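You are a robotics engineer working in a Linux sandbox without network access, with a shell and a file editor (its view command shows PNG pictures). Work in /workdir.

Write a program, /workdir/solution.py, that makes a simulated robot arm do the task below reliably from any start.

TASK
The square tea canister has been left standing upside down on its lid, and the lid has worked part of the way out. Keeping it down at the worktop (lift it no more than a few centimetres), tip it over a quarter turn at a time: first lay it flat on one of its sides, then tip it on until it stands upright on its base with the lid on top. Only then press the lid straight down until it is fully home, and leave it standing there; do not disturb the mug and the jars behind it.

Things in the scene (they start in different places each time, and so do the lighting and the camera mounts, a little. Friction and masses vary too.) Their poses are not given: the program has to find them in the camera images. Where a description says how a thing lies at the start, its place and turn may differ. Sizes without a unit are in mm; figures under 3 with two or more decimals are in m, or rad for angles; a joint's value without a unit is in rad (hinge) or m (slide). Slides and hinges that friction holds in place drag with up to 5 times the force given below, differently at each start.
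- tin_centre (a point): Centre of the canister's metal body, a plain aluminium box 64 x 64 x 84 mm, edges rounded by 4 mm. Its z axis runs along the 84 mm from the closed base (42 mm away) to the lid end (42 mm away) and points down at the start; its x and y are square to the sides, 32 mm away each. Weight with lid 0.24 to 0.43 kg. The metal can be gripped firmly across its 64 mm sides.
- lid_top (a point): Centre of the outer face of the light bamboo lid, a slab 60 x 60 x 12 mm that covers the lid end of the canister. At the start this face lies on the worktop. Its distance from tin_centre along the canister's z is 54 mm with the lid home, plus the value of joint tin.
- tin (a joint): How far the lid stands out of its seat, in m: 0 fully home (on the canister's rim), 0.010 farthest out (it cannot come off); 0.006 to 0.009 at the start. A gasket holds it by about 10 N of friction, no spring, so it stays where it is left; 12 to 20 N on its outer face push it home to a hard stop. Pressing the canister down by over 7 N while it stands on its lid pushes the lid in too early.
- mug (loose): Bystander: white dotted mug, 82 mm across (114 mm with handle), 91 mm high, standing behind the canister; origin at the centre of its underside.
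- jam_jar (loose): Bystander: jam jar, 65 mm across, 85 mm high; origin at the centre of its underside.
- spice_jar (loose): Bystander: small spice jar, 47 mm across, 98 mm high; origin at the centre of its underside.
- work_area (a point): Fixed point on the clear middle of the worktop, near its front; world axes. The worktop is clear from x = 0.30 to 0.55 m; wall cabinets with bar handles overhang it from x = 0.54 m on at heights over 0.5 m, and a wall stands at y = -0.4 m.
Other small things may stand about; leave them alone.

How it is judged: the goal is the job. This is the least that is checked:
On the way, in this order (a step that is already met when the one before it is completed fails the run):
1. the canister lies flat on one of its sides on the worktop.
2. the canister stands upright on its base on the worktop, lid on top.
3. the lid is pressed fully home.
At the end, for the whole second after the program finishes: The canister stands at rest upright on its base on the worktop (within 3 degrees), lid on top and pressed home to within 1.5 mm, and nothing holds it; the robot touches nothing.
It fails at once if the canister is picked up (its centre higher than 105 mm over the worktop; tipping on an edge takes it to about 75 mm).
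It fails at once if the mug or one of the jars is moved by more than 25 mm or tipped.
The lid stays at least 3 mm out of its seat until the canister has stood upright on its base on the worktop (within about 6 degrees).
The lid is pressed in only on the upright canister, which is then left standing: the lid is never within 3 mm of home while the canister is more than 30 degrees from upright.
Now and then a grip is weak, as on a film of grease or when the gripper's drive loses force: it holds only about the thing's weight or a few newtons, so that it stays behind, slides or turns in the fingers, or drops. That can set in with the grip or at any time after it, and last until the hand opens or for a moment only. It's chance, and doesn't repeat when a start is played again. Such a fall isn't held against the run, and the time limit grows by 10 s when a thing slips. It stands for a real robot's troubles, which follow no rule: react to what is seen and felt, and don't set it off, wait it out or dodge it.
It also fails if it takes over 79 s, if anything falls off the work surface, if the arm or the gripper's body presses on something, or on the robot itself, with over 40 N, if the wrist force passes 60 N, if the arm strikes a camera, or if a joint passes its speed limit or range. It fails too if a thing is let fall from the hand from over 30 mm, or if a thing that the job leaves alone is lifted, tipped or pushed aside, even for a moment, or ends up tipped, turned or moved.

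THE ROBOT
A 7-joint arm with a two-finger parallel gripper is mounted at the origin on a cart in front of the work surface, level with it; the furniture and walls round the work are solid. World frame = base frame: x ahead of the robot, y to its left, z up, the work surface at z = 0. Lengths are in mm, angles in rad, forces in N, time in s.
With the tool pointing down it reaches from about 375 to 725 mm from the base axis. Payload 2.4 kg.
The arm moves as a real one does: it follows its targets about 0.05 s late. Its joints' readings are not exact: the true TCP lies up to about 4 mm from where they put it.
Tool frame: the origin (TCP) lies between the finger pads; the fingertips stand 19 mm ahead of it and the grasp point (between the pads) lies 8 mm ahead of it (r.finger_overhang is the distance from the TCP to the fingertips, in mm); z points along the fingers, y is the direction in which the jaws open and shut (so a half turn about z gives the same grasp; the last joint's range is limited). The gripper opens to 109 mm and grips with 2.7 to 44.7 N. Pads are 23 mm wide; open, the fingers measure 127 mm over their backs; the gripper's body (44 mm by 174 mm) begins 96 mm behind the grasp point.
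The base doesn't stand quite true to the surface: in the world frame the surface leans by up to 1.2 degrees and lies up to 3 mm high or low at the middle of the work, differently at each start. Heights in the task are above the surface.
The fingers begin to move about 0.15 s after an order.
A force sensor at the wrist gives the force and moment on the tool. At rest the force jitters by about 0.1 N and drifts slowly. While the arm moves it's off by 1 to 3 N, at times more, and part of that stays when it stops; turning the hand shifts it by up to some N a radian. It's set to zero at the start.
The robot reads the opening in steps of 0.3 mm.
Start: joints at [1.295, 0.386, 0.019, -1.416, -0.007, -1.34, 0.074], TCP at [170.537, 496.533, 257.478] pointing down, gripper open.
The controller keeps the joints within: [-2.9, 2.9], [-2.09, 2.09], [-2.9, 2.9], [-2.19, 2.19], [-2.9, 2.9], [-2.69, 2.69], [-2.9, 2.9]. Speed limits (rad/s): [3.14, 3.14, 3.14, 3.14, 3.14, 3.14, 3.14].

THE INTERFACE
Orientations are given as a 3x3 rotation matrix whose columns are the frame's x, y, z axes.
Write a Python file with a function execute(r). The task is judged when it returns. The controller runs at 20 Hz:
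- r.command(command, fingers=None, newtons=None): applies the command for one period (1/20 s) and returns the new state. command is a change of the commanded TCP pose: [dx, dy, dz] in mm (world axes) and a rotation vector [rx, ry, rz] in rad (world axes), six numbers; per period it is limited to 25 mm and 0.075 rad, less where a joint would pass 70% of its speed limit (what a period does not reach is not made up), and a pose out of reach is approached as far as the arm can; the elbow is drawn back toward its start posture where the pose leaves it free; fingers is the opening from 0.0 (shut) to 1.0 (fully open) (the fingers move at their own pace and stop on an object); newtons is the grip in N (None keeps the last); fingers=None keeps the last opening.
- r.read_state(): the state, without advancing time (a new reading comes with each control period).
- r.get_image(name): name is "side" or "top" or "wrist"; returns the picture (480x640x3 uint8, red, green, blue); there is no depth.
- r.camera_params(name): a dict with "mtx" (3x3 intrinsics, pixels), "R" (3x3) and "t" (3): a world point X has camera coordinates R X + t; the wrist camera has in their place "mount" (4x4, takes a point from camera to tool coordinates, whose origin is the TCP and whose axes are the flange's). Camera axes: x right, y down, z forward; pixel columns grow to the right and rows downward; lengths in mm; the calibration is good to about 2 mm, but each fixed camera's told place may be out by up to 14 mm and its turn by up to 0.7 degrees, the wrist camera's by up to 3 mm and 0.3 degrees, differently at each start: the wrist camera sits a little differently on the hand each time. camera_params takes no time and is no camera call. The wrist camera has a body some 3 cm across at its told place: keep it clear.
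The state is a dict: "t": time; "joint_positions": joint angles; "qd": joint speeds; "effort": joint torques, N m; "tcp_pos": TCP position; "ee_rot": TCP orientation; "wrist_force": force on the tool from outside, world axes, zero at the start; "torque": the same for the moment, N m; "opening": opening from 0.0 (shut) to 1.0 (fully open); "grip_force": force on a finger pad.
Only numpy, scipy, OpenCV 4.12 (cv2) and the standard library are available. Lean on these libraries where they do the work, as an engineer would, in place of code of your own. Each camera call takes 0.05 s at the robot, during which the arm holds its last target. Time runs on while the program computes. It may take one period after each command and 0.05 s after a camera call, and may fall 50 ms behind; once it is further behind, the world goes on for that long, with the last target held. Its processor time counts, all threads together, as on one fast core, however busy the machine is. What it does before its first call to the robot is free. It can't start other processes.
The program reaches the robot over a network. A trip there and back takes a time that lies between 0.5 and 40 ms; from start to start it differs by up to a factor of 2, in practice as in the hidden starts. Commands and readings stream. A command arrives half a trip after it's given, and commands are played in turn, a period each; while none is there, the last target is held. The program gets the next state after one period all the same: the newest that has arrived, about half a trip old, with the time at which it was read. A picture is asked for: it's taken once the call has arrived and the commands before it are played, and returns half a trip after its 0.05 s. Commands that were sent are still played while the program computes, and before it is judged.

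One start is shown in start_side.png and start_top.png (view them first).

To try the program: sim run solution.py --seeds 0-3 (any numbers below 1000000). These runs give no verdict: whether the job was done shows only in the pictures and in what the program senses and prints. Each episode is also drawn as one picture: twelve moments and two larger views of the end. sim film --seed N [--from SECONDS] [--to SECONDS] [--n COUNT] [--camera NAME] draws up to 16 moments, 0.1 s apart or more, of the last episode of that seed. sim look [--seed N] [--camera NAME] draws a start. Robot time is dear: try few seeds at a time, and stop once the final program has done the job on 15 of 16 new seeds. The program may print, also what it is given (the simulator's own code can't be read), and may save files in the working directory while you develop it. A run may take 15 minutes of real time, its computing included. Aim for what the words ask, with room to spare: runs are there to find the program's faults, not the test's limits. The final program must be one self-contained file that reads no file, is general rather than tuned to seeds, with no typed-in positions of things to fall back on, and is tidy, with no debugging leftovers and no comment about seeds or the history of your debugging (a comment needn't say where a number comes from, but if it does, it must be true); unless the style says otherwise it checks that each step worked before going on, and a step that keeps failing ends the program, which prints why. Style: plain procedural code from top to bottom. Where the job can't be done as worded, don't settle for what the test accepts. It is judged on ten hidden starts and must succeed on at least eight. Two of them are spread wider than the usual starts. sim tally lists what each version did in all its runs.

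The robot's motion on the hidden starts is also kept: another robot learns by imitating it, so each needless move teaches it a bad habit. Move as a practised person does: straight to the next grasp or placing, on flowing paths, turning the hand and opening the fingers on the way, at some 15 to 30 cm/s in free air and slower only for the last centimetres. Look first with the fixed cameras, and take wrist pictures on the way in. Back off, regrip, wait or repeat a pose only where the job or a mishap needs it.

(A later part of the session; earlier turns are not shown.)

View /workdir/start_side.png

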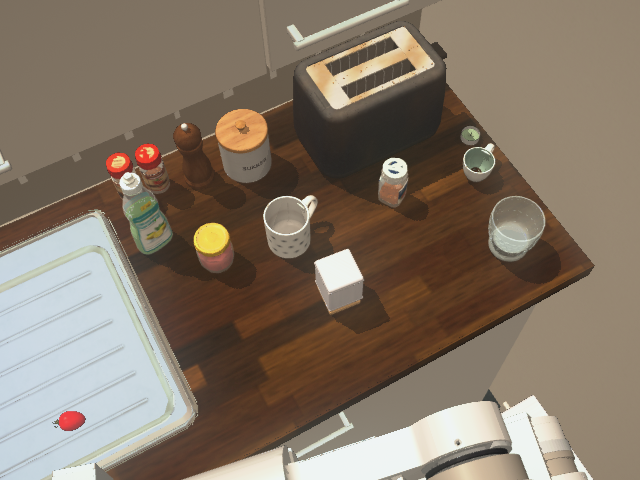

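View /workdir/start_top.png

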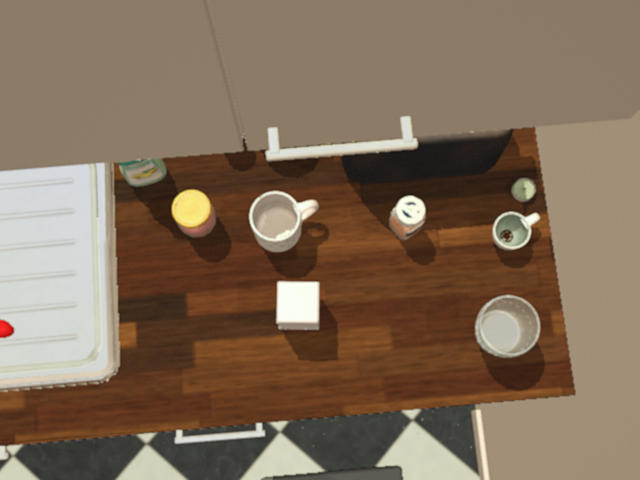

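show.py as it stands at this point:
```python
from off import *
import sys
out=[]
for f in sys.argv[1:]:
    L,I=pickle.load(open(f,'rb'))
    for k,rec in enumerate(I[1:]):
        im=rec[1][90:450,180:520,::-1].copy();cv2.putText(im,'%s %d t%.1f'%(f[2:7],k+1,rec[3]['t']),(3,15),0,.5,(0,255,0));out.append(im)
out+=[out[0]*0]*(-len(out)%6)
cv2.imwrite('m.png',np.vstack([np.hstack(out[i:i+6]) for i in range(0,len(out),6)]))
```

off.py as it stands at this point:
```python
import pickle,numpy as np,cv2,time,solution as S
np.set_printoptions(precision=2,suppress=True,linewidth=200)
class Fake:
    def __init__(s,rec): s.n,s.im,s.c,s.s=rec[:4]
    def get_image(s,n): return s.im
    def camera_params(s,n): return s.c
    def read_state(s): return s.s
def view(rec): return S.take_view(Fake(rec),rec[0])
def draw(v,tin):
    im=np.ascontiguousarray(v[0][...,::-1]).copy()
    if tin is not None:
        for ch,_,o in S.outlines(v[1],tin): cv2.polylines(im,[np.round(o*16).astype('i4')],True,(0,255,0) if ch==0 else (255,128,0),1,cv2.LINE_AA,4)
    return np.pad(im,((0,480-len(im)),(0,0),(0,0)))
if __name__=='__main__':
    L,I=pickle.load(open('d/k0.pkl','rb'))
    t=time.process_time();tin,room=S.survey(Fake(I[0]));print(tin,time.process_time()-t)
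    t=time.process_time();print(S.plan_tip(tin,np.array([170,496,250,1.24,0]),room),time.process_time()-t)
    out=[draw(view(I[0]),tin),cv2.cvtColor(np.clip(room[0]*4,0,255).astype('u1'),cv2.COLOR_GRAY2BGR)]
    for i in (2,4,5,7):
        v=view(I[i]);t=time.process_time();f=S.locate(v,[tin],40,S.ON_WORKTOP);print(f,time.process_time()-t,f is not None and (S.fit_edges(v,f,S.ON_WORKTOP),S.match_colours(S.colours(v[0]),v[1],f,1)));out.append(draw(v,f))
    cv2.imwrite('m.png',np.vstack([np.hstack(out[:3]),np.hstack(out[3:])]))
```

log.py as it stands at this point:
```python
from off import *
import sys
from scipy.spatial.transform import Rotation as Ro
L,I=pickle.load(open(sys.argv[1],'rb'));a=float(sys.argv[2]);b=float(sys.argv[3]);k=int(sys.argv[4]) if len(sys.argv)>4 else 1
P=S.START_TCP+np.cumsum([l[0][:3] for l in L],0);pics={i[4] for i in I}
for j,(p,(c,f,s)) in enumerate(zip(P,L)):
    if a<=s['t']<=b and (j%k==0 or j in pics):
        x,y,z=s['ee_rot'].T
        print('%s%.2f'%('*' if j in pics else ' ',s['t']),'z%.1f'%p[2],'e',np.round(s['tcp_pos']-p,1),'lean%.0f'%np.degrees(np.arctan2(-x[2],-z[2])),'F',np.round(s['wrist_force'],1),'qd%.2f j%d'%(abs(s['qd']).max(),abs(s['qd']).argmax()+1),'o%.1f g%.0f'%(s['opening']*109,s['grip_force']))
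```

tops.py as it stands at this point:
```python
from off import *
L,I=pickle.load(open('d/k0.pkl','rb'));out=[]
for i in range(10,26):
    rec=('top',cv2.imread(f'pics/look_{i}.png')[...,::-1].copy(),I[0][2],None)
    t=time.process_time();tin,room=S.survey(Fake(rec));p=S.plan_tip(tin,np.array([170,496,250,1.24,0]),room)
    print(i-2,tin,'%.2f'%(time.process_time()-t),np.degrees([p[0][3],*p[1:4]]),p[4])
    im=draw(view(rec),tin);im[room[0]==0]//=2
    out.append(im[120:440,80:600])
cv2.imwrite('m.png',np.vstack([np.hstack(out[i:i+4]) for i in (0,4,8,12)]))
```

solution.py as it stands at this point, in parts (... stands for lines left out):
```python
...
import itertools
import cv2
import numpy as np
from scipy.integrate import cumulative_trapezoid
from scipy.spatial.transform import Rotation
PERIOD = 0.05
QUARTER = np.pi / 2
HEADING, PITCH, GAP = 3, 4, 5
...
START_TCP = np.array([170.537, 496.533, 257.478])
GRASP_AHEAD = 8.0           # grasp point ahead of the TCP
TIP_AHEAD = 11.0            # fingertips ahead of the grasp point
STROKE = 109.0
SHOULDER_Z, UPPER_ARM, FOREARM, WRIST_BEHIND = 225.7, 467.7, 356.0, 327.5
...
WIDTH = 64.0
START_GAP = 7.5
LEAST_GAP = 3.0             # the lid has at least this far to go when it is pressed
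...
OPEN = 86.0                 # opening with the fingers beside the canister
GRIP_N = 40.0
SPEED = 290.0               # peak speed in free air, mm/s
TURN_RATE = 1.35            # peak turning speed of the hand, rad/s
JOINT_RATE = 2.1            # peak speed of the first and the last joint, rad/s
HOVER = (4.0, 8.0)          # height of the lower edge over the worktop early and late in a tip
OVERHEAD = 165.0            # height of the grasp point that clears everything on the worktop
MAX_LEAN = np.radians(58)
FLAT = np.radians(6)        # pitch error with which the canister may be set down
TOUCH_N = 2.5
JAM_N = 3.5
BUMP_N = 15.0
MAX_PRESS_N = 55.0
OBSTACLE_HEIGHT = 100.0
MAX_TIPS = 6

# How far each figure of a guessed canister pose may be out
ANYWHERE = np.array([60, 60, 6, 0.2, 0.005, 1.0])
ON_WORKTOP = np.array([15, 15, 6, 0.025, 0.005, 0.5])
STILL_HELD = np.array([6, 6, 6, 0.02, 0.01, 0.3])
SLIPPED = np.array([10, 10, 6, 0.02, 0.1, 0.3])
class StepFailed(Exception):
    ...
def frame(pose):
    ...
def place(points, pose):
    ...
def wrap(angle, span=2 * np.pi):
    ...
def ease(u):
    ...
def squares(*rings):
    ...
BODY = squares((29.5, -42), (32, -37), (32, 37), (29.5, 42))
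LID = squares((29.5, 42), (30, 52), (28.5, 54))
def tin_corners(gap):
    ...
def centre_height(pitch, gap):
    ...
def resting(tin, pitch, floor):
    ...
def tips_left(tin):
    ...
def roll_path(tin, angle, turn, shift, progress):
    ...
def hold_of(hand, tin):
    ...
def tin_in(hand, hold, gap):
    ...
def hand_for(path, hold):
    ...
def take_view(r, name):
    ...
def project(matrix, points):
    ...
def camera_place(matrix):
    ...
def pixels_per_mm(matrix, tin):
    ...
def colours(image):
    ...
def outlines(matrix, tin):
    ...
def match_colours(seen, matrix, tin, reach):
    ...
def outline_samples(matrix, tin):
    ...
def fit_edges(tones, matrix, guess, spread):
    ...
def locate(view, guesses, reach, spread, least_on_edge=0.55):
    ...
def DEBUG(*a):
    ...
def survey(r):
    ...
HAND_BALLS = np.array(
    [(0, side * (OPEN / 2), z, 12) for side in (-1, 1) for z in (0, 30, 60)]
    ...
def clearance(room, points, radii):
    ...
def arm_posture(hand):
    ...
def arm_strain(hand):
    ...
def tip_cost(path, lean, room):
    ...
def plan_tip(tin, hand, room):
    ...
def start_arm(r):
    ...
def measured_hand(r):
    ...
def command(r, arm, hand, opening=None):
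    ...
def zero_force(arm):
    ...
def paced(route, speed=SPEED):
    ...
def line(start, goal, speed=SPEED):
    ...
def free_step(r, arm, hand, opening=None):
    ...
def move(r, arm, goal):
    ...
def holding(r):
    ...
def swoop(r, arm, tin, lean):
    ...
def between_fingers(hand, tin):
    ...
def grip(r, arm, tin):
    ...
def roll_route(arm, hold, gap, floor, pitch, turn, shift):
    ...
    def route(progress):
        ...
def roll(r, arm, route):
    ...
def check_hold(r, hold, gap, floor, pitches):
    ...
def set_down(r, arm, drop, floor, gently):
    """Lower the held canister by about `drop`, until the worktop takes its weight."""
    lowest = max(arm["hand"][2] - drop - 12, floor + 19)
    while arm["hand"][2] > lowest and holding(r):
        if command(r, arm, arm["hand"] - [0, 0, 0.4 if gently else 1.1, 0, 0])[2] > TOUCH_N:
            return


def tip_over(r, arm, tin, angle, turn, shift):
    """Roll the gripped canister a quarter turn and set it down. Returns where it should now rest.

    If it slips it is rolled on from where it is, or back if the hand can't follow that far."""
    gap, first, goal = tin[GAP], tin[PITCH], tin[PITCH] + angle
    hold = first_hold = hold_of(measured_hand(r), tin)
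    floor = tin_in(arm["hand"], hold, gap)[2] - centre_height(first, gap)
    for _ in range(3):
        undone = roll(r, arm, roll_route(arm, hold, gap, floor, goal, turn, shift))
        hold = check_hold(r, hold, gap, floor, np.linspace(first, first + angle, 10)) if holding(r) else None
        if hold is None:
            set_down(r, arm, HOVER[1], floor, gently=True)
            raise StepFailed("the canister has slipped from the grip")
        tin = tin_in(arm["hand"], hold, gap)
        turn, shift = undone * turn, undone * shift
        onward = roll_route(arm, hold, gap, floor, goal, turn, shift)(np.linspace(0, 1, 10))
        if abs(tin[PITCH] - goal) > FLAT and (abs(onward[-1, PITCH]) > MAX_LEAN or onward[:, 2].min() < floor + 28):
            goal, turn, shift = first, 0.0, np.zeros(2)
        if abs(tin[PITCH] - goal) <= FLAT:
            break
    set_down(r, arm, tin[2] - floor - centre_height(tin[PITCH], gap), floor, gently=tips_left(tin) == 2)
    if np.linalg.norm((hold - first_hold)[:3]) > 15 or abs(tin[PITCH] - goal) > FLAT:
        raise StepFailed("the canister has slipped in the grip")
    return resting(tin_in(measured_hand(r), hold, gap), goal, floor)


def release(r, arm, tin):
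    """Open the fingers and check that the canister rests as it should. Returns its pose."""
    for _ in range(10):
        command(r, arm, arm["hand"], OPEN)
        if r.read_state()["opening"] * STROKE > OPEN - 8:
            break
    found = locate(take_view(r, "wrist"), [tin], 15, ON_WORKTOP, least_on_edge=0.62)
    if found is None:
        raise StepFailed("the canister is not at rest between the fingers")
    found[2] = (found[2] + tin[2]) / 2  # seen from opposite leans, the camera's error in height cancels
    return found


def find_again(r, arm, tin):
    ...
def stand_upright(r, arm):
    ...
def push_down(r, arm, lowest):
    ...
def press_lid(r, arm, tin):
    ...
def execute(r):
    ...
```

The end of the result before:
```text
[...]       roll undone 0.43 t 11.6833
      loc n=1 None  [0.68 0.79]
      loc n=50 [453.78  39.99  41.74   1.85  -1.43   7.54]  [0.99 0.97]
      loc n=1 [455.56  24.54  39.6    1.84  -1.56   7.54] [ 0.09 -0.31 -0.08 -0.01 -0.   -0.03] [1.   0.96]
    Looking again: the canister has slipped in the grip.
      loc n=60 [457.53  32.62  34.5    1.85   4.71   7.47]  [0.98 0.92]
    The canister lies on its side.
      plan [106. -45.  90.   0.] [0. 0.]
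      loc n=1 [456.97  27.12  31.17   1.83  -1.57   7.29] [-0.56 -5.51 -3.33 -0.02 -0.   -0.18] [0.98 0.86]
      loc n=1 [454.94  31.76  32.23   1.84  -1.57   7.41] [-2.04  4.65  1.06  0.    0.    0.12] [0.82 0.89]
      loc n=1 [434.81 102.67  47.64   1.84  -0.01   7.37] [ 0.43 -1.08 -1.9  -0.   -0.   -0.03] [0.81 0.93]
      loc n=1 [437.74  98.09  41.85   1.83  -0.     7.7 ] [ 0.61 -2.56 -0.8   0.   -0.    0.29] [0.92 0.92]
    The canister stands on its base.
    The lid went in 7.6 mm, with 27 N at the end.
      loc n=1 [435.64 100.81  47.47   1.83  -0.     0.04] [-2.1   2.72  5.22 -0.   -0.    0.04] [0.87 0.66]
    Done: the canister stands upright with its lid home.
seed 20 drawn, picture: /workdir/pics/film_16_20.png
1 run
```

```bash
cd /workdir; python3 show.py d/A_015511.pkl d/B_064384.pkl; cp m.png m2.png; python3 - <<'E'
from off import *
out=[]
for f in ('A_015511','B_064384','C_648650','D_041509'):
    L,I=pickle.load(open(f'd/{f}.pkl','rb'));out.append(cv2.resize(I[-1][1][130:400,220:480,::-1],None,fx=1.9,fy=1.9))
cv2.imwrite('m.png',np.hstack(out))
E
python3 log.py d/B_064384.pkl 4 11 2; python3 log.py d/D_041509.pkl 10.3 12
```

View /workdir/m.png

View /workdir/m2.png

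```text
 4.04 z83.4 e [ 0.6  2.2 -1.3] lean24 F [ 1.   2.5 -1.8] qd0.69 j6 o66.0 g0
 4.14 z84.3 e [ 0.8  2.7 -1.1] lean20 F [-1.4 -0.5 -0.5] qd0.73 j6 o66.0 g0
 4.24 z84.8 e [ 0.8  3.  -0.8] lean16 F [-0.1  1.1 -1.1] qd0.75 j6 o66.0 g0
 4.34 z84.9 e [ 0.5  3.4 -0.7] lean11 F [-0.1  1.2 -2.8] qd0.79 j7 o64.4 g40
 4.44 z84.4 e [ 0.   3.1 -0.7] lean7 F [ 1.6  1.2 -3.1] qd1.10 j7 o64.4 g40
 4.54 z83.4 e [-0.3  2.9 -0.5] lean2 F [-0.5  1.1 -2.3] qd1.32 j7 o64.4 g40
 4.64 z81.8 e [-0.6  2.7 -0.3] lean-4 F [-1.3  0.7 -3.6] qd1.52 j7 o64.4 g40
 4.74 z79.6 e [-1.8  2.2 -0.1] lean-9 F [-0.7  0.2 -2.3] qd1.79 j7 o64.4 g40
 4.84 z76.8 e [-1.3  1.2  0.2] lean-14 F [-1.6 -0.3 -4.4] qd1.72 j7 o64.4 g40
 4.94 z73.7 e [0.8 0.7 1.5] lean-19 F [-0.5  0.  -1.9] qd1.49 j7 o64.4 g40
 5.04 z70.3 e [ 0.9 -1.6  1.4] lean-24 F [-0.5  0.9 -2.3] qd1.35 j7 o64.4 g40
 5.14 z66.6 e [-0.4 -4.   0.5] lean-29 F [-1.1 -1.2 -3.1] qd1.29 j7 o64.4 g40
 5.24 z62.8 e [-0.6 -5.   0. ] lean-34 F [ 0.4 -0.2 -1.7] qd0.98 j7 o64.4 g40
 5.34 z59.0 e [-0.8 -5.2 -0.3] lean-38 F [-0.2 -2.  -3.5] qd0.76 j7 o64.4 g40
 5.44 z55.4 e [-0.9 -5.6 -0.7] lean-42 F [-0.3 -0.2 -2.7] qd0.59 j7 o64.4 g40
 5.54 z52.1 e [-1.1 -5.9 -1.1] lean-45 F [-0.7 -0.3 -2.5] qd0.44 j7 o64.4 g40
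 5.64 z49.4 e [-1.2 -6.2 -1.8] lean-48 F [ 0.2 -0.7 -3. ] qd0.36 j2 o64.4 g40
 5.74 z47.9 e [-1.4 -6.5 -2.4] lean-51 F [-0.9 -0.8 -2.4] qd0.29 j6 o64.4 g40
 5.84 z46.9 e [-1.  -5.3 -1.9] lean-53 F [-0.9 -1.4 -1.7] qd0.22 j6 o64.4 g40
 5.94 z46.3 e [-0.6 -3.4 -1.3] lean-54 F [-0.8 -1.1 -3. ] qd0.12 j6 o64.4 g40
*6.35 z46.5 e [-0.4  0.6 -0.4] lean-55 F [-0.3 -1.1 -2.3] qd0.02 j5 o64.4 g40
 6.45 z48.3 e [ 0.7 -0.8 -2.1] lean-54 F [ 0.4 -0.  -2.7] qd0.20 j2 o64.4 g40
 6.55 z51.6 e [ 1.2 -1.7 -2.5] lean-52 F [-0.7 -0.4 -2.4] qd0.39 j2 o64.4 g40
 6.65 z56.1 e [ 1.2 -1.8 -2.8] lean-49 F [ 0.4 -1.  -1.4] qd0.51 j2 o64.4 g40
 6.75 z61.4 e [ 1.2 -2.  -2.9] lean-44 F [-1.3 -2.  -2.3] qd0.62 j1 o64.4 g40
 6.85 z67.1 e [ 1.2 -2.2 -2.9] lean-39 F [ 0.3 -2.1 -1.9] qd0.80 j1 o64.4 g40
 6.95 z73.1 e [ 1.1 -2.4 -2.8] lean-33 F [-1.3  0.  -1.9] qd1.03 j7 o64.4 g40
 7.05 z78.7 e [ 0.9 -2.5 -2.5] lean-27 F [-2.6  0.9 -0.8] qd1.31 j7 o64.4 g40
 7.15 z83.6 e [ 0.3 -1.9 -2.2] lean-20 F [-1.3 -0.8 -1.3] qd1.57 j7 o64.4 g40
 7.25 z87.6 e [-0.9  0.9 -1.8] lean-14 F [-1.1 -0.6 -1.4] qd1.80 j7 o64.4 g40
 7.35 z90.6 e [-2.3  2.7 -1.7] lean-8 F [ 1.4  2.3 -2.5] qd1.72 j7 o64.4 g40
 7.45 z92.5 e [-5.   1.7 -1.3] lean-2 F [-1.5  0.5 -2.8] qd1.57 j7 o64.4 g40
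 7.55 z93.5 e [-4.7  2.3 -0.7] lean4 F [-1.7  0.5 -2.3] qd1.31 j7 o64.4 g40
 7.65 z93.8 e [-4.6  3.2 -0.6] lean9 F [-0.3  2.2 -3.8] qd0.96 j7 o64.4 g40
 7.75 z93.8 e [-5.1  3.8 -0.8] lean12 F [-0.3  1.6 -3.9] qd0.73 j7 o64.4 g40
 7.85 z93.6 e [-5.5  4.7 -1.1] lean15 F [-0.3  1.8 -3.7] qd0.41 j7 o64.4 g40
 7.95 z93.5 e [-5.3  5.3 -1.2] lean17 F [-1.3  1.9 -3.4] qd0.10 j1 o64.4 g40
*8.29 z93.1 e [-1.2  0.7  0.3] lean17 F [-0.8  0.6 -3.4] qd0.02 j6 o64.4 g40
 8.34 z92.7 e [-0.8  0.7  0.4] lean17 F [-0.7  0.9 -3.6] qd0.03 j6 o64.4 g40
 8.44 z91.9 e [-0.2  0.7  0.5] lean17 F [-0.9  1.4 -3.2] qd0.02 j6 o64.4 g40
 8.54 z91.1 e [0.2 0.9 0.6] lean17 F [-1.4  1.4 -3.3] qd0.02 j6 o64.4 g40
 8.64 z90.3 e [0.7 0.9 0.8] lean17 F [-0.8  1.2 -3.1] qd0.02 j6 o64.4 g40
 8.74 z89.5 e [0.7 0.5 0.7] lean17 F [-0.8  1.  -3.5] qd0.02 j6 o64.4 g40
 8.84 z88.7 e [0.6 0.  0.6] lean17 F [-0.9  0.9 -3.3] qd0.02 j6 o64.4 g40
 8.94 z87.9 e [ 0.5 -0.3  0.5] lean17 F [-1.1  1.1 -3.1] qd0.02 j6 o64.4 g40
 9.04 z87.1 e [ 0.6 -0.5  0.6] lean17 F [-0.8  1.  -0.9] qd0.01 j3 o64.4 g40
 9.14 z86.3 e [ 0.8 -0.8  1.1] lean17 F [-0.8  0.5  3. ] qd0.01 j3 o64.4 g40
 9.24 z86.3 e [ 0.8 -1.   1. ] lean17 F [-1.3  0.7  4.3] qd0.00 j1 o64.4 g40
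 9.34 z86.3 e [ 1.1 -0.2  0.3] lean17 F [-0.5  2.3 -1.3] qd0.12 j7 o67.6 g0
 9.44 z86.3 e [ 0.5 -0.2 -0.1] lean17 F [-1.1  0.7 -0.5] qd0.01 j7 o80.4 g0
 9.54 z86.3 e [ 0.2  0.3 -0.3] lean17 F [-0.8  1.3 -0.5] qd0.02 j1 o85.2 g0
 9.64 z89.6 e [-1.1  0.7 -3.6] lean17 F [-1.3  2.1 -1.2] qd0.18 j7 o86.0 g0
 9.74 z98.5 e [-2.2 -0.5 -6.6] lean16 F [-1.1  0.9 -1.5] qd0.37 j7 o86.0 g0
 9.84 z111.1 e [-2.2 -0.6 -8.1] lean14 F [-0.9  2.  -0.6] qd0.56 j7 o86.0 g0
 9.94 z125.9 e [-2.  -0.7 -8.7] lean11 F [-0.3 -0.6  0.1] qd0.64 j7 o86.0 g0
 10.04 z141.1 e [-1.8 -0.8 -8.5] lean8 F [-1.5  1.5 -1. ] qd0.66 j7 o86.0 g0
 10.14 z155.0 e [-1.6 -1.1 -7.7] lean5 F [-0.6  0.8 -0.4] qd0.59 j7 o86.0 g0
 10.24 z165.9 e [-1.  -2.1 -6.2] lean2 F [-0.9  1.5 -0.1] qd0.45 j7 o86.0 g0
 10.34 z172.1 e [-0.3 -3.4 -3.9] lean1 F [-1.6  0.2 -0.5] qd0.23 j5 o86.0 g0
 10.44 z173.0 e [-0.2 -2.4 -1.4] lean0 F [-0.6  0.3  0.3] qd0.04 j7 o86.0 g0
 10.54 z173.0 e [-0.5 -1.2 -1.2] lean0 F [-1.   0.4  0.6] qd0.02 j1 o86.0 g0
 10.33 z45.2 e [ 0.1 -0.5 -1.4] lean-35 F [-0.9 -3.1  3.6] qd0.10 j7 o63.9 g40
 10.38 z46.8 e [ 0.4 -0.8 -2.6] lean-34 F [-1.4 -3.3  0.5] qd0.16 j1 o63.9 g40
 10.43 z48.4 e [ 0.7 -1.4 -3.2] lean-34 F [-1.2 -3.1 -0.7] qd0.22 j1 o63.9 g40
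 10.48 z49.6 e [ 0.5 -1.5 -2.9] lean-33 F [-1.8 -3.2 -0.2] qd0.29 j1 o63.9 g40
 10.53 z50.5 e [ 0.5 -1.4 -2.2] lean-32 F [-0.9 -3.3 -1.5] qd0.36 j1 o63.9 g40
 10.58 z51.5 e [ 0.6 -1.4 -2. ] lean-30 F [-0.9 -3.3 -0.1] qd0.42 j1 o63.9 g40
 10.63 z52.5 e [ 0.6 -1.4 -2. ] lean-29 F [-2.6 -2.1 -1.5] qd0.49 j1 o63.9 g40
 10.68 z53.6 e [ 0.6 -1.5 -2. ] lean-27 F [-1.6 -1.5 -1.8] qd0.56 j1 o63.9 g40
 10.73 z54.7 e [ 0.6 -1.5 -1.9] lean-25 F [-1.3 -2.8 -0.7] qd0.63 j1 o63.9 g40
 10.78 z55.8 e [ 0.6 -1.6 -1.9] lean-23 F [-1.  -1.5 -1.5] qd0.71 j1 o63.9 g40
 10.83 z56.9 e [ 0.6 -1.6 -1.8] lean-21 F [-1.6 -1.5 -1.3] qd0.79 j1 o63.9 g40
 10.88 z58.0 e [ 0.6 -1.7 -1.7] lean-18 F [-1.6 -2.4 -1. ] qd0.88 j1 o63.9 g40
 10.93 z59.0 e [ 0.6 -1.7 -1.6] lean-16 F [-1.6 -1.4 -1.7] qd0.97 j1 o63.9 g40
 10.98 z59.9 e [ 0.6 -1.6 -1.5] lean-13 F [-1.3 -2.3 -2.4] qd1.07 j7 o63.9 g40
 11.03 z60.8 e [ 0.7 -1.  -1.2] lean-10 F [-1.  -3.  -0.6] qd1.19 j7 o65.2 g0
 11.08 z61.8 e [ 0.9  0.6 -1.2] lean-8 F [-2.2 -1.7 -0.8] qd1.25 j1 o65.8 g0
 11.13 z62.6 e [ 0.6  2.  -1.1] lean-5 F [-3.2 -1.2 -0.4] qd1.36 j7 o66.0 g0
 11.18 z63.4 e [ 0.6  1.7 -1. ] lean-2 F [-2.  -0.8  0.8] qd1.57 j7 o66.0 g0
 11.23 z63.9 e [ 0.5  1.5 -0.9] lean1 F [-2.6 -0.9 -0.1] qd1.46 j7 o66.0 g0
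 11.28 z64.4 e [0.5 1.7 0.2] lean4 F [-2.8 -0.6  1.1] qd1.50 j7 o66.0 g0
 11.33 z64.6 e [0.8 1.9 0.6] lean7 F [-3.  -0.8  0.6] qd1.61 j7 o66.0 g0
 11.38 z64.7 e [0.6 2.  0.8] lean10 F [-2.2 -2.9  1. ] qd1.58 j7 o66.0 g0
 11.43 z64.6 e [0.5 2.  0.9] lean13 F [-2.5 -1.7  5.8] qd1.47 j7 o63.9 g40
 11.48 z67.6 e [-0.4  4.9 -1.4] lean16 F [ 1.  -5.9 -1.6] qd1.03 j1 o63.9 g40
 11.53 z69.5 e [-1.7 10.8 -3.1] lean17 F [-1.9  2.1 -4.4] qd0.44 j1 o63.9 g40
 11.58 z69.5 e [-2.8 10.2 -1.5] lean18 F [-2.4 -0.3 -2.4] qd0.26 j7 o63.9 g40
 11.63 z69.5 e [-2.2  7.7 -0.7] lean18 F [-1.5 -1.2 -3.4] qd0.07 j5 o63.9 g40
 11.68 z69.5 e [-1.6  5.2 -0.3] lean18 F [-2.1 -1.1 -3.8] qd0.08 j1 o63.9 g40
*11.99 z69.8 e [-1.   0.4 -0.6] lean18 F [-2.2 -1.8 -3.3] qd0.26 j7 o63.9 g40
```

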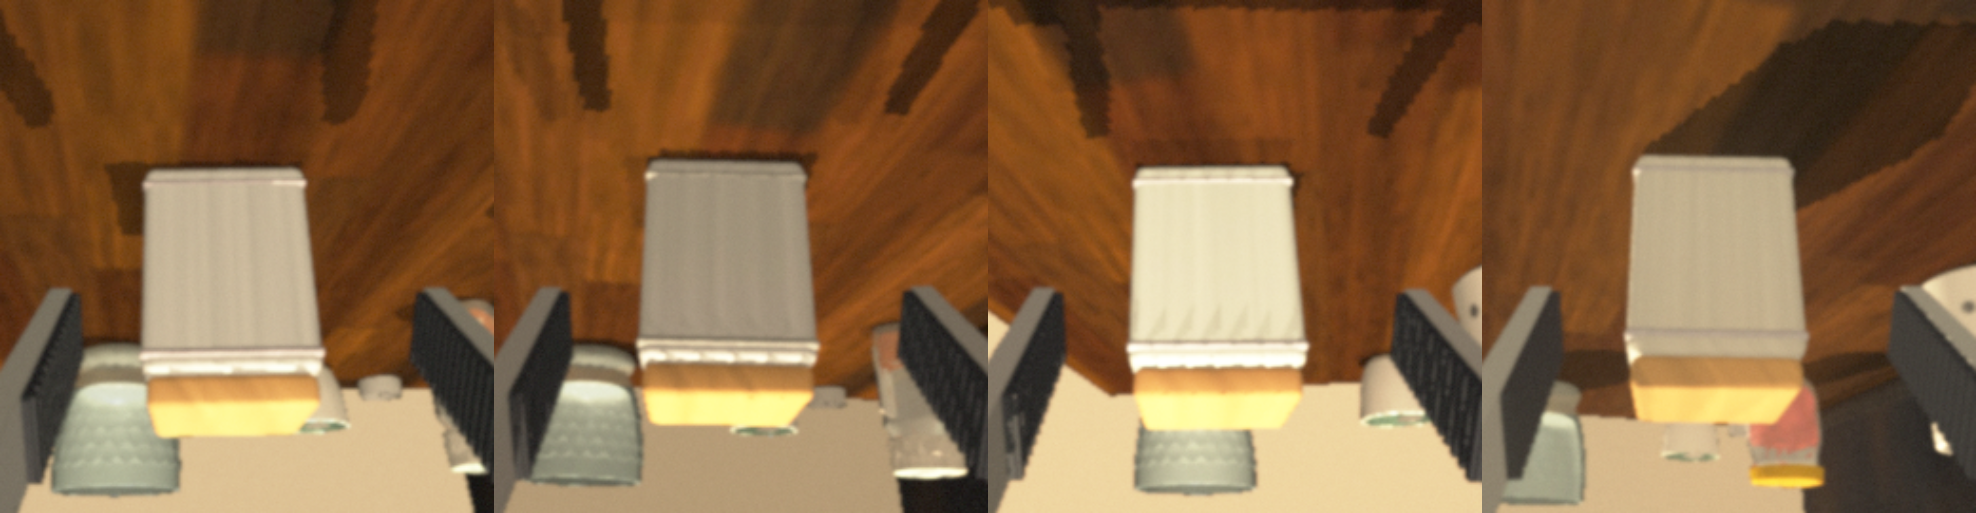

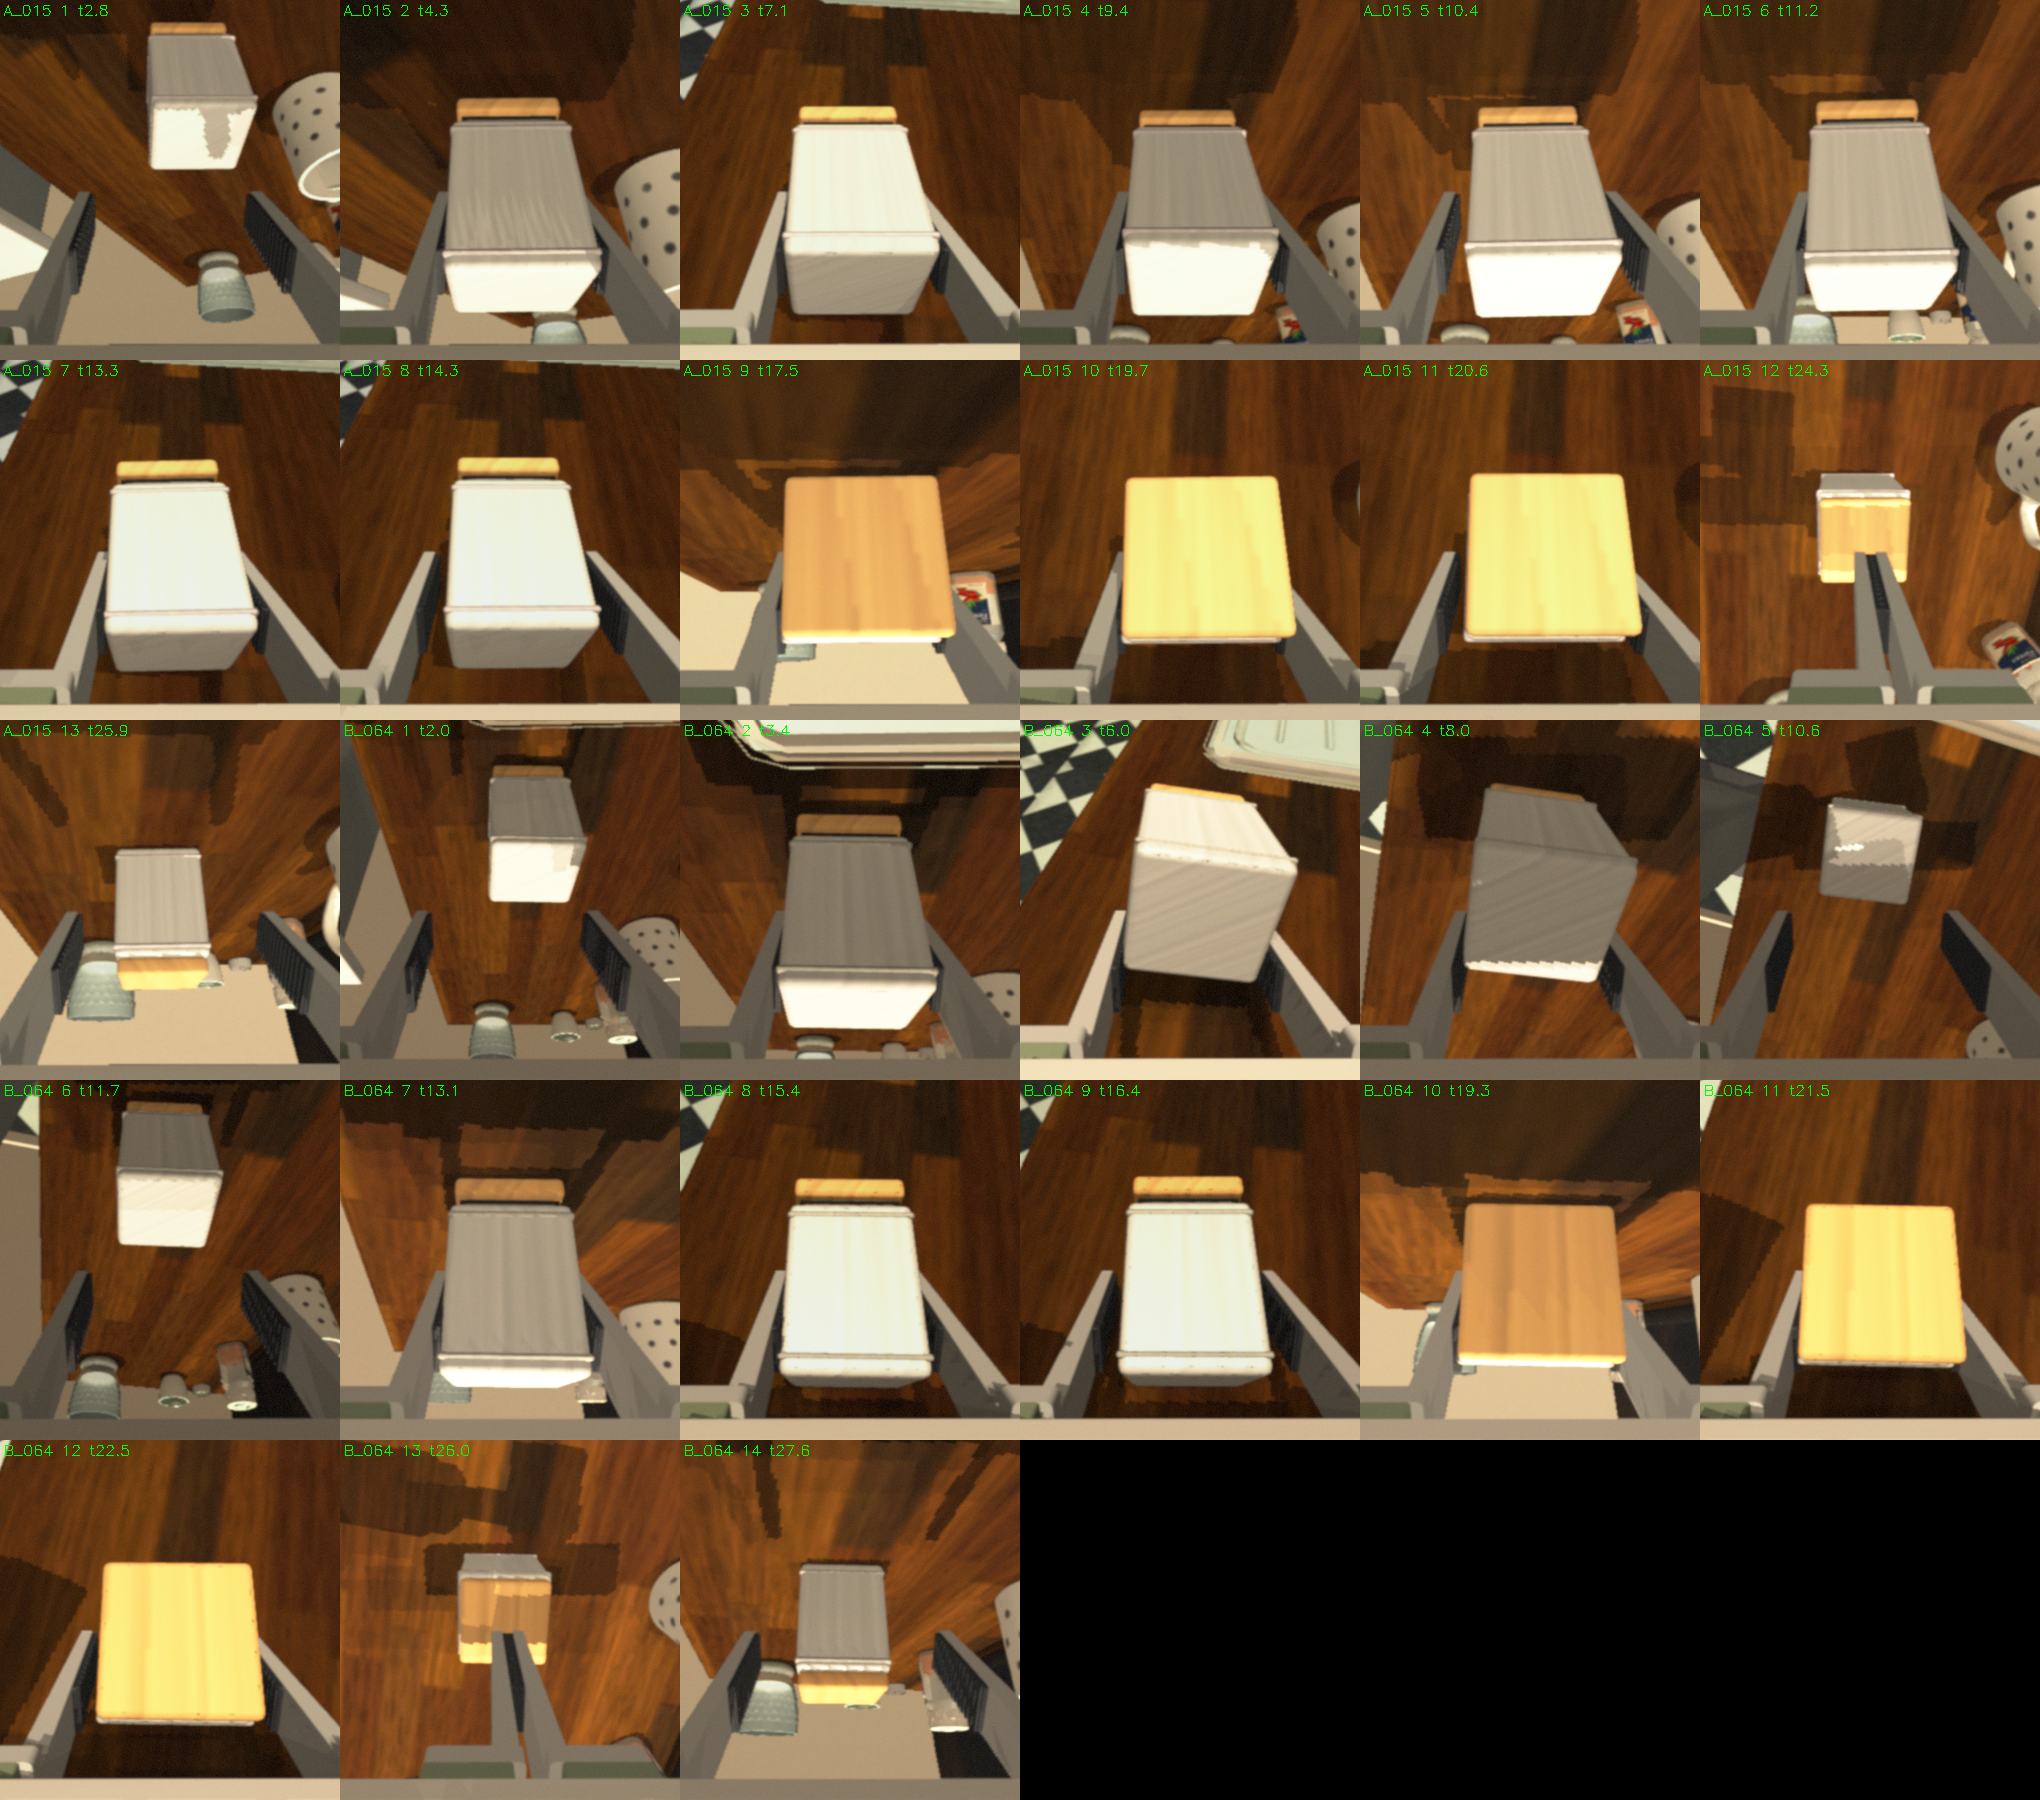

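```bash
cd /workdir; python3 - <<'E'
s=open('solution.py').read()
def rep(a,b):
    global s
    assert s.count(a)==1,a
    s=s.replace(a,b)
a=s.index('def tip_over');b=s.index('def release')
s=s[:a]+'''def tip_over(r, arm, tin, angle, turn, shift):
    """Roll the gripped canister a quarter turn and set it down. Returns where it should now rest.

    If it slips it is rolled on from where it is, or back if the hand can't follow nearly that far."""
    gap, first = tin[GAP], tin[PITCH]
    aim = goal = first + angle
    hold = first_hold = hold_of(measured_hand(r), tin)
    floor = tin_in(arm["hand"], hold, gap)[2] - centre_height(first, gap)
    for _ in range(3):
        undone = roll(r, arm, roll_route(arm, hold, gap, floor, aim, turn, shift))
        hold = check_hold(r, hold, gap, floor, np.linspace(first, first + angle, 10)) if holding(r) else None
        if hold is None:
            set_down(r, arm, 40, floor, gently=True)
            raise StepFailed("the canister has slipped from the grip")
        tin = tin_in(arm["hand"], hold, gap)
        turn, shift = undone * turn, undone * shift
        aim = np.clip(goal, hold[3] - MAX_LEAN, hold[3] + MAX_LEAN)
        if abs(tin[PITCH] - aim) > FLAT or abs(goal - aim) > MAX_SHORTFALL:
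            onward = roll_route(arm, hold, gap, floor, aim, turn, shift)(np.linspace(0, 1, 10))
            if abs(goal - aim) > MAX_SHORTFALL or onward[:, 2].min() < floor + 26:
                aim, goal, turn, shift = first, first, 0.0, np.zeros(2)
        if abs(tin[PITCH] - aim) <= FLAT:
            break
    set_down(r, arm, tin[2] - floor - centre_height(tin[PITCH], gap), floor, gently=tips_left(tin) == 2)
    if np.linalg.norm((hold - first_hold)[:3]) > 15 or abs(tin[PITCH] - goal) > 1.5 * FLAT:
        raise StepFailed("the canister has slipped in the grip")
    return resting(tin_in(measured_hand(r), hold, gap), goal, floor)


'''+s[b:]
rep("TOUCH_N = 2.5\n","MAX_SHORTFALL = np.radians(20)  # from here it drops the rest of the way when let go\nTOUCH_N = 2.5\n")
open('solution.py','w').write(s)
E
cat > sweep.py <<'E'
from off import *
L,I=pickle.load(open('d/k0.pkl','rb'));rng=np.random.default_rng(1);R=[]
for i in range(10,26):
    t0,room=S.survey(Fake(('top',cv2.imread(f'pics/look_{i}.png')[...,::-1].copy(),I[0][2],None)))
    k=0
    while k<14:
        tin=np.r_[rng.uniform(345,570),rng.uniform(-140,310),62,rng.uniform(0,1.57),np.pi,7.5]
        c0=S.clearance(room,S.place(np.array([(x,y,-40) for x in(-32,0,32) for y in(-32,0,32)]),tin),0)
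        if c0<22: continue
        k+=1;start=tin.copy();hand=np.array([170,496,250,1.24,0]);H=[];pl=[];T=[]
        for _ in range(2):
            tin,lean,a,tu,sh=S.plan_tip(tin,hand,room);p=S.roll_path(tin,a,tu,sh,np.linspace(0,1,21));h=p[:,:5].copy();h[:,4]+=lean-p[0,4]
            H.append(h);T.append(p);tin=p[-1];hand=h[-1];pl.append((np.degrees([p[0,3],lean,tu]).round(),sh))
        H=np.vstack(H);T=np.vstack(T);w,b,q=S.arm_posture(H)
        c=min(S.clearance(room,S.place(S.HAND_BALLS[:,:3],H),S.HAND_BALLS[:,3]).min(),S.clearance(room,S.place(S.tin_corners(7.5),T),0).min())
        sp=np.linalg.norm(w,axis=1);m=[c,sp.min(),sp.max(),abs(q).max(),w[:,0].max(),w[:,1].min(),T[:,0].min(),T[-1,0]];R.append(m)
        if c<10 or m[1]<405 or m[2]>770 or m[3]>2.8 or m[4]>600 or m[5]<-300: print(i,start[:4],'c0 %.0f'%c0,np.array(m),pl)
print(len(R));print(np.percentile(R,[0,5,50,95,100],axis=0))
E
OMP_NUM_THREADS=1 python3 sweep.py
```

```text
10 [351.2  199.08  62.     0.84] c0 35 [  14.12  400.21  568.79    2.66  529.69 -201.52  351.2   475.99] [(array([138.,  35., -35.]), array([ 60., -30.])), (array([103.,  45.,   0.]), array([0., 0.]))]
10 [390.78 -21.96  62.     1.18] c0 82 [  44.15  388.39  582.77    2.46  469.86 -195.5   390.78  448.8 ] [(array([ 67., -35.,  18.]), array([ 30., -60.])), (array([ 85., -35.,   0.]), array([0., 0.]))]
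11 [561.83 -72.26  62.     0.76] c0 38 [  17.75  464.04  633.65    2.52  609.86 -201.28  467.2   467.2 ] [(array([ 43., -35.,  75.]), array([-60.,   0.])), (array([118., -35., -18.]), array([-30.,   0.]))]
11 [546.31  50.22  62.     0.93] c0 71 [   5.44  434.11  577.03    2.45  562.8  -134.79  452.37  452.37] [(array([ 53., -45.,  55.]), array([-60., -60.])), (array([108., -35.,   0.]), array([-30., -30.]))]
11 [382.01  28.82  62.     0.5 ] c0 52 [  20.28  398.91  605.7     2.69  585.54 -257.31  376.19  479.43] [(array([28., 45., 75.]), array([60., 60.])), (array([103.,  35.,   0.]), array([60., 60.]))]
11 [500.55 -59.64  62.     0.62] c0 85 [  49.76  400.71  572.75    2.55  536.5  -185.91  456.24  456.24] [(array([ 36., -35.,  75.]), array([-60., -30.])), (array([111., -35., -18.]), array([0., 0.]))]
11 [346.31 -21.88  62.     0.66] c0 54 [   4.17  382.68  567.34    2.83  488.53 -204.64  346.31  456.26] [(array([128., -45., -55.]), array([ 60., -60.])), (array([ 73., -35.,  18.]), array([60.,  0.]))]
11 [569.13 -30.55  62.     0.4 ] c0 58 [  36.76  489.74  682.3     2.54  642.85 -204.05  467.9   467.9 ] [(array([113., -35., -18.]), array([-60., -30.])), (array([ 95., -45.,  18.]), array([0., 0.]))]
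11 [361.47 -23.99  62.     1.2 ] c0 55 [  28.59  369.33  575.77    2.52  461.99 -198.94  361.47  446.3 ] [(array([ 69., -35.,  18.]), array([ 60., -60.])), (array([ 87., -35.,   0.]), array([0., 0.]))]
13 [ 548.63 -132.43   62.      0.48] c0 29 [  20.21  464.68  709.58    2.57  634.79 -299.35  447.37  447.37] [(array([117., -35., -18.]), array([-60.,  30.])), (array([ 99., -35.,   0.]), array([0., 0.]))]
13 [373.71 -39.87  62.     0.88] c0 79 [  20.86  394.09  587.27    2.89  552.56 -186.99  370.97  401.36] [(array([141., -45., -55.]), array([ 60., -30.])), (array([ 86., -35.,   0.]), array([0., 0.]))]
13 [352.63 -55.94  62.     1.06] c0 45 [  28.02  356.61  506.62    2.53  452.07 -219.74  352.63  426.29] [(array([ 61., -35.,  35.]), array([ 60., -60.])), (array([ 96., -35.,   0.]), array([0., 0.]))]
14 [355.35 -61.32  62.     0.3 ] c0 31 [   7.37  406.24  609.02    2.68  516.87 -240.72  355.35  435.09] [(array([107., -35., -35.]), array([ 60., -30.])), (array([ 72., -35.,   0.]), array([0., 0.]))]
14 [ 431.77 -131.07   62.      0.13] c0 39 [  23.68  454.32  576.25    2.56  495.82 -317.37  429.08  446.3 ] [(array([ 97., -35., -18.]), array([0., 0.])), (array([ 79., -35.,   0.]), array([0., 0.]))]
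14 [ 530.9  -112.17   62.      0.15] c0 25 [   7.35  478.24  641.38    2.49  558.23 -298.02  447.24  447.24] [(array([ 98., -35.,   0.]), array([-60.,  30.])), (array([ 98., -35.,   0.]), array([0., 0.]))]
14 [561.72 199.01  62.     0.53] c0 35 [   0.88  419.76  657.08    2.81  588.37 -222.51  472.25  472.25] [(array([120.,  35., -55.]), array([-60.,   0.])), (array([65., 35., 35.]), array([-30.,   0.]))]
14 [374.74  34.03  62.     0.53] c0 60 [   4.92  418.71  573.75    2.65  470.11 -127.8   374.74  417.75] [(array([121., -35., -35.]), array([ 60., -60.])), (array([ 86., -35.,   0.]), array([  0., -30.]))]
15 [562.5   66.14  62.     1.31] c0 65 [  35.66  480.91  666.74    2.7   610.06 -251.    461.33  461.33] [(array([75., 35.,  0.]), array([-60.,  30.])), (array([75., 55.,  0.]), array([0., 0.]))]
15 [357.57  33.51  62.     0.88] c0 27 [  -1.21  403.41  581.06    2.61  528.51 -250.13  357.54  462.9 ] [(array([50., 55., 55.]), array([60., 60.])), (array([105.,  55., -18.]), array([60.,  0.]))]
16 [557.6  225.6   62.     1.54] c0 27 [  18.72  416.87  706.86    2.82  563.79 -195.26  468.78  468.78] [(array([ 88.,  35., -18.]), array([-60., -30.])), (array([70., 45., 18.]), array([0., 0.]))]
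17 [393.77   4.94  62.     0.85] c0 94 [  21.07  420.33  590.67    2.82  567.83 -161.79  391.71  426.24] [(array([139., -45., -55.]), array([ 60., -60.])), (array([ 84., -35.,   0.]), array([0., 0.]))]
18 [368.42  37.18  62.     0.22] c0 24 [   7.65  408.86  566.29    2.68  505.11 -253.36  368.42  463.17] [(array([102.,  35.,   0.]), array([60., 60.])), (array([102.,  55.,   0.]), array([0., 0.]))]
18 [366.97  29.38  62.     0.72] c0 43 [   4.45  398.06  605.73    2.66  569.27 -268.9   364.84  458.87] [(array([41., 55., 55.]), array([60., 60.])), (array([96., 35.,  0.]), array([60., 60.]))]
18 [349.47 -10.06  62.     1.23] c0 50 [  26.44  357.21  566.14    2.54  438.16 -186.83  349.47  429.88] [(array([ 70., -35.,  18.]), array([ 60., -60.])), (array([ 88., -35.,   0.]), array([0., 0.]))]
18 [349.54 -65.75  62.     0.49] c0 24 [  -5.02  387.29  563.61    2.76  526.69 -231.65  349.54  426.56] [(array([118., -35., -55.]), array([ 60., -60.])), (array([ 63., -35.,  18.]), array([0., 0.]))]
19 [428.35   7.07  62.     1.13] c0 115 [  27.65  397.58  548.21    2.56  511.57 -193.3   428.35  461.46] [(array([ 64., -35.,  35.]), array([ 30., -60.])), (array([ 99., -45.,   0.]), array([0., 0.]))]
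19 [384.88 230.11  62.     0.47] c0 32 [  10.    487.23  546.7     2.64  516.11 -215.78  384.88  473.62] [(array([117.,  35., -18.]), array([ 60., -60.])), (array([ 99.,  45., -18.]), array([0., 0.]))]
20 [360.55 -99.54  62.     1.31] c0 29 [   6.99  424.95  604.26    2.54  531.89 -281.    360.55  462.56] [(array([ 75., -35.,   0.]), array([ 60., -30.])), (array([ 75., -35.,   0.]), array([0., 0.]))]
20 [368.05  95.77  62.     1.34] c0 24 [   3.82  418.5   560.7     2.67  519.22 -250.86  368.05  448.16] [(array([77., 45., 35.]), array([60.,  0.])), (array([112.,  55., -18.]), array([0., 0.]))]
20 [ 442.34 -138.32   62.      0.33] c0 44 [  25.12  451.67  603.74    2.64  530.5  -315.83  433.05  457.  ] [(array([109., -35., -35.]), array([0., 0.])), (array([ 74., -35.,   0.]), array([0., 0.]))]
21 [452.03  -6.53  62.     0.91] c0 80 [  38.13  385.07  591.78    2.44  497.08 -171.37  452.03  459.15] [(array([ 52., -35.,  35.]), array([-30., -60.])), (array([ 87., -35.,   0.]), array([0., 0.]))]
21 [428.64 -87.35  62.     0.82] c0 85 [  34.39  390.13  534.94    2.52  495.26 -225.13  428.64  440.42] [(array([ 47., -35.,  55.]), array([0., 0.])), (array([102., -35.,   0.]), array([0., 0.]))]
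21 [487.14 228.86  62.     1.46] c0 29 [   8.67  474.66  663.93    2.69  507.05 -223.1   469.91  469.91] [(array([84., 35.,  0.]), array([  0., -60.])), (array([84., 45.,  0.]), array([0., 0.]))]
21 [426.45  -9.96  62.     1.13] c0 108 [  38.13  404.07  609.17    2.44  495.8  -179.88  426.45  462.03] [(array([ 65., -35.,  18.]), array([  0., -60.])), (array([ 83., -35.,   0.]), array([0., 0.]))]
22 [374.9   77.43  62.     0.56] c0 33 [  17.66  397.07  608.94    2.69  570.83 -265.24  370.62  451.8 ] [(array([32., 45., 75.]), array([60., 30.])), (array([107.,  35.,   0.]), array([30., 30.]))]
22 [441.91 -14.55  62.     1.02] c0 116 [  28.49  399.98  566.06    2.57  484.04 -189.62  441.91  461.24] [(array([ 59., -35.,  35.]), array([  0., -30.])), (array([ 94., -45.,   0.]), array([0., 0.]))]
22 [ 353.08 -119.8    62.      1.36] c0 22 [  -3.17  420.47  618.66    2.56  501.78 -303.62  353.08  446.56] [(array([ 78., -35.,   0.]), array([60., 60.])), (array([ 78., -35.,   0.]), array([0., 0.]))]
22 [361.88 252.04  62.     1.36] c0 26 [  -0.6   423.34  633.61    2.64  443.68 -156.41  361.88  423.67] [(array([78., 45., 18.]), array([ 60., -60.])), (array([96., 55.,  0.]), array([0., 0.]))]
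23 [362.57 -77.83  62.     1.18] c0 35 [  12.82  398.26  569.35    2.51  471.67 -251.37  362.57  450.6 ] [(array([ 67., -35.,  18.]), array([ 60., -30.])), (array([ 85., -35.,   0.]), array([0., 0.]))]
23 [503.77 -56.63  62.     1.3 ] c0 27 [   5.09  487.7   573.18    2.57  550.26 -279.64  449.57  449.57] [(array([ 74., -45.,  35.]), array([-30.,  30.])), (array([109., -45.,   0.]), array([0., 0.]))]
24 [347.19   7.15  62.     1.46] c0 57 [  29.39  386.77  570.51    2.56  453.99 -179.59  347.19  424.85] [(array([ 84., -35.,   0.]), array([ 60., -60.])), (array([ 84., -35.,   0.]), array([  0., -30.]))]
24 [346.65  55.97  62.     0.45] c0 23 [   0.    404.65  533.85    2.73  446.45 -152.99  346.65  400.25] [(array([116., -45., -18.]), array([ 60., -30.])), (array([ 98., -35.,   0.]), array([ 30., -60.]))]
24 [353.77 -79.87  62.     1.27] c0 27 [   7.88  407.93  532.05    2.54  430.08 -259.02  353.77  427.8 ] [(array([ 73., -35.,  18.]), array([ 60., -30.])), (array([ 91., -35.,   0.]), array([0., 0.]))]
24 [515.67 177.57  62.     1.39] c0 24 [   4.14  484.43  666.49    2.68  549.54 -213.54  452.14  461.69] [(array([80., 35., 18.]), array([-60.,   0.])), (array([98., 45.,  0.]), array([0., 0.]))]
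25 [515.15 274.9   62.     0.65] c0 24 [   6.15  489.12  622.46    2.64  537.84 -136.25  460.76  460.76] [(array([127.,  35., -35.]), array([-60., -60.])), (array([92., 55.,  0.]), array([-30.,   0.]))]
25 [401.81 -11.51  62.     1.16] c0 71 [  28.94  389.95  620.35    2.43  486.84 -184.03  401.81  462.06] [(array([ 67., -35.,  18.]), array([ 30., -30.])), (array([ 85., -35.,   0.]), array([0., 0.]))]
224
[[  -5.02  356.61  506.62    2.41  430.08 -317.37  346.31  400.25]
 [   5.14  397.15  537.72    2.45  458.44 -292.05  359.26  426.29]
 [  27.25  452.92  583.94    2.63  522.12 -219.82  433.95  459.59]
 [  41.09  492.22  668.17    2.72  584.39 -137.98  470.41  475.83]
 [  55.36  505.46  724.28    2.89  642.85  -44.66  480.05  480.31]]
```

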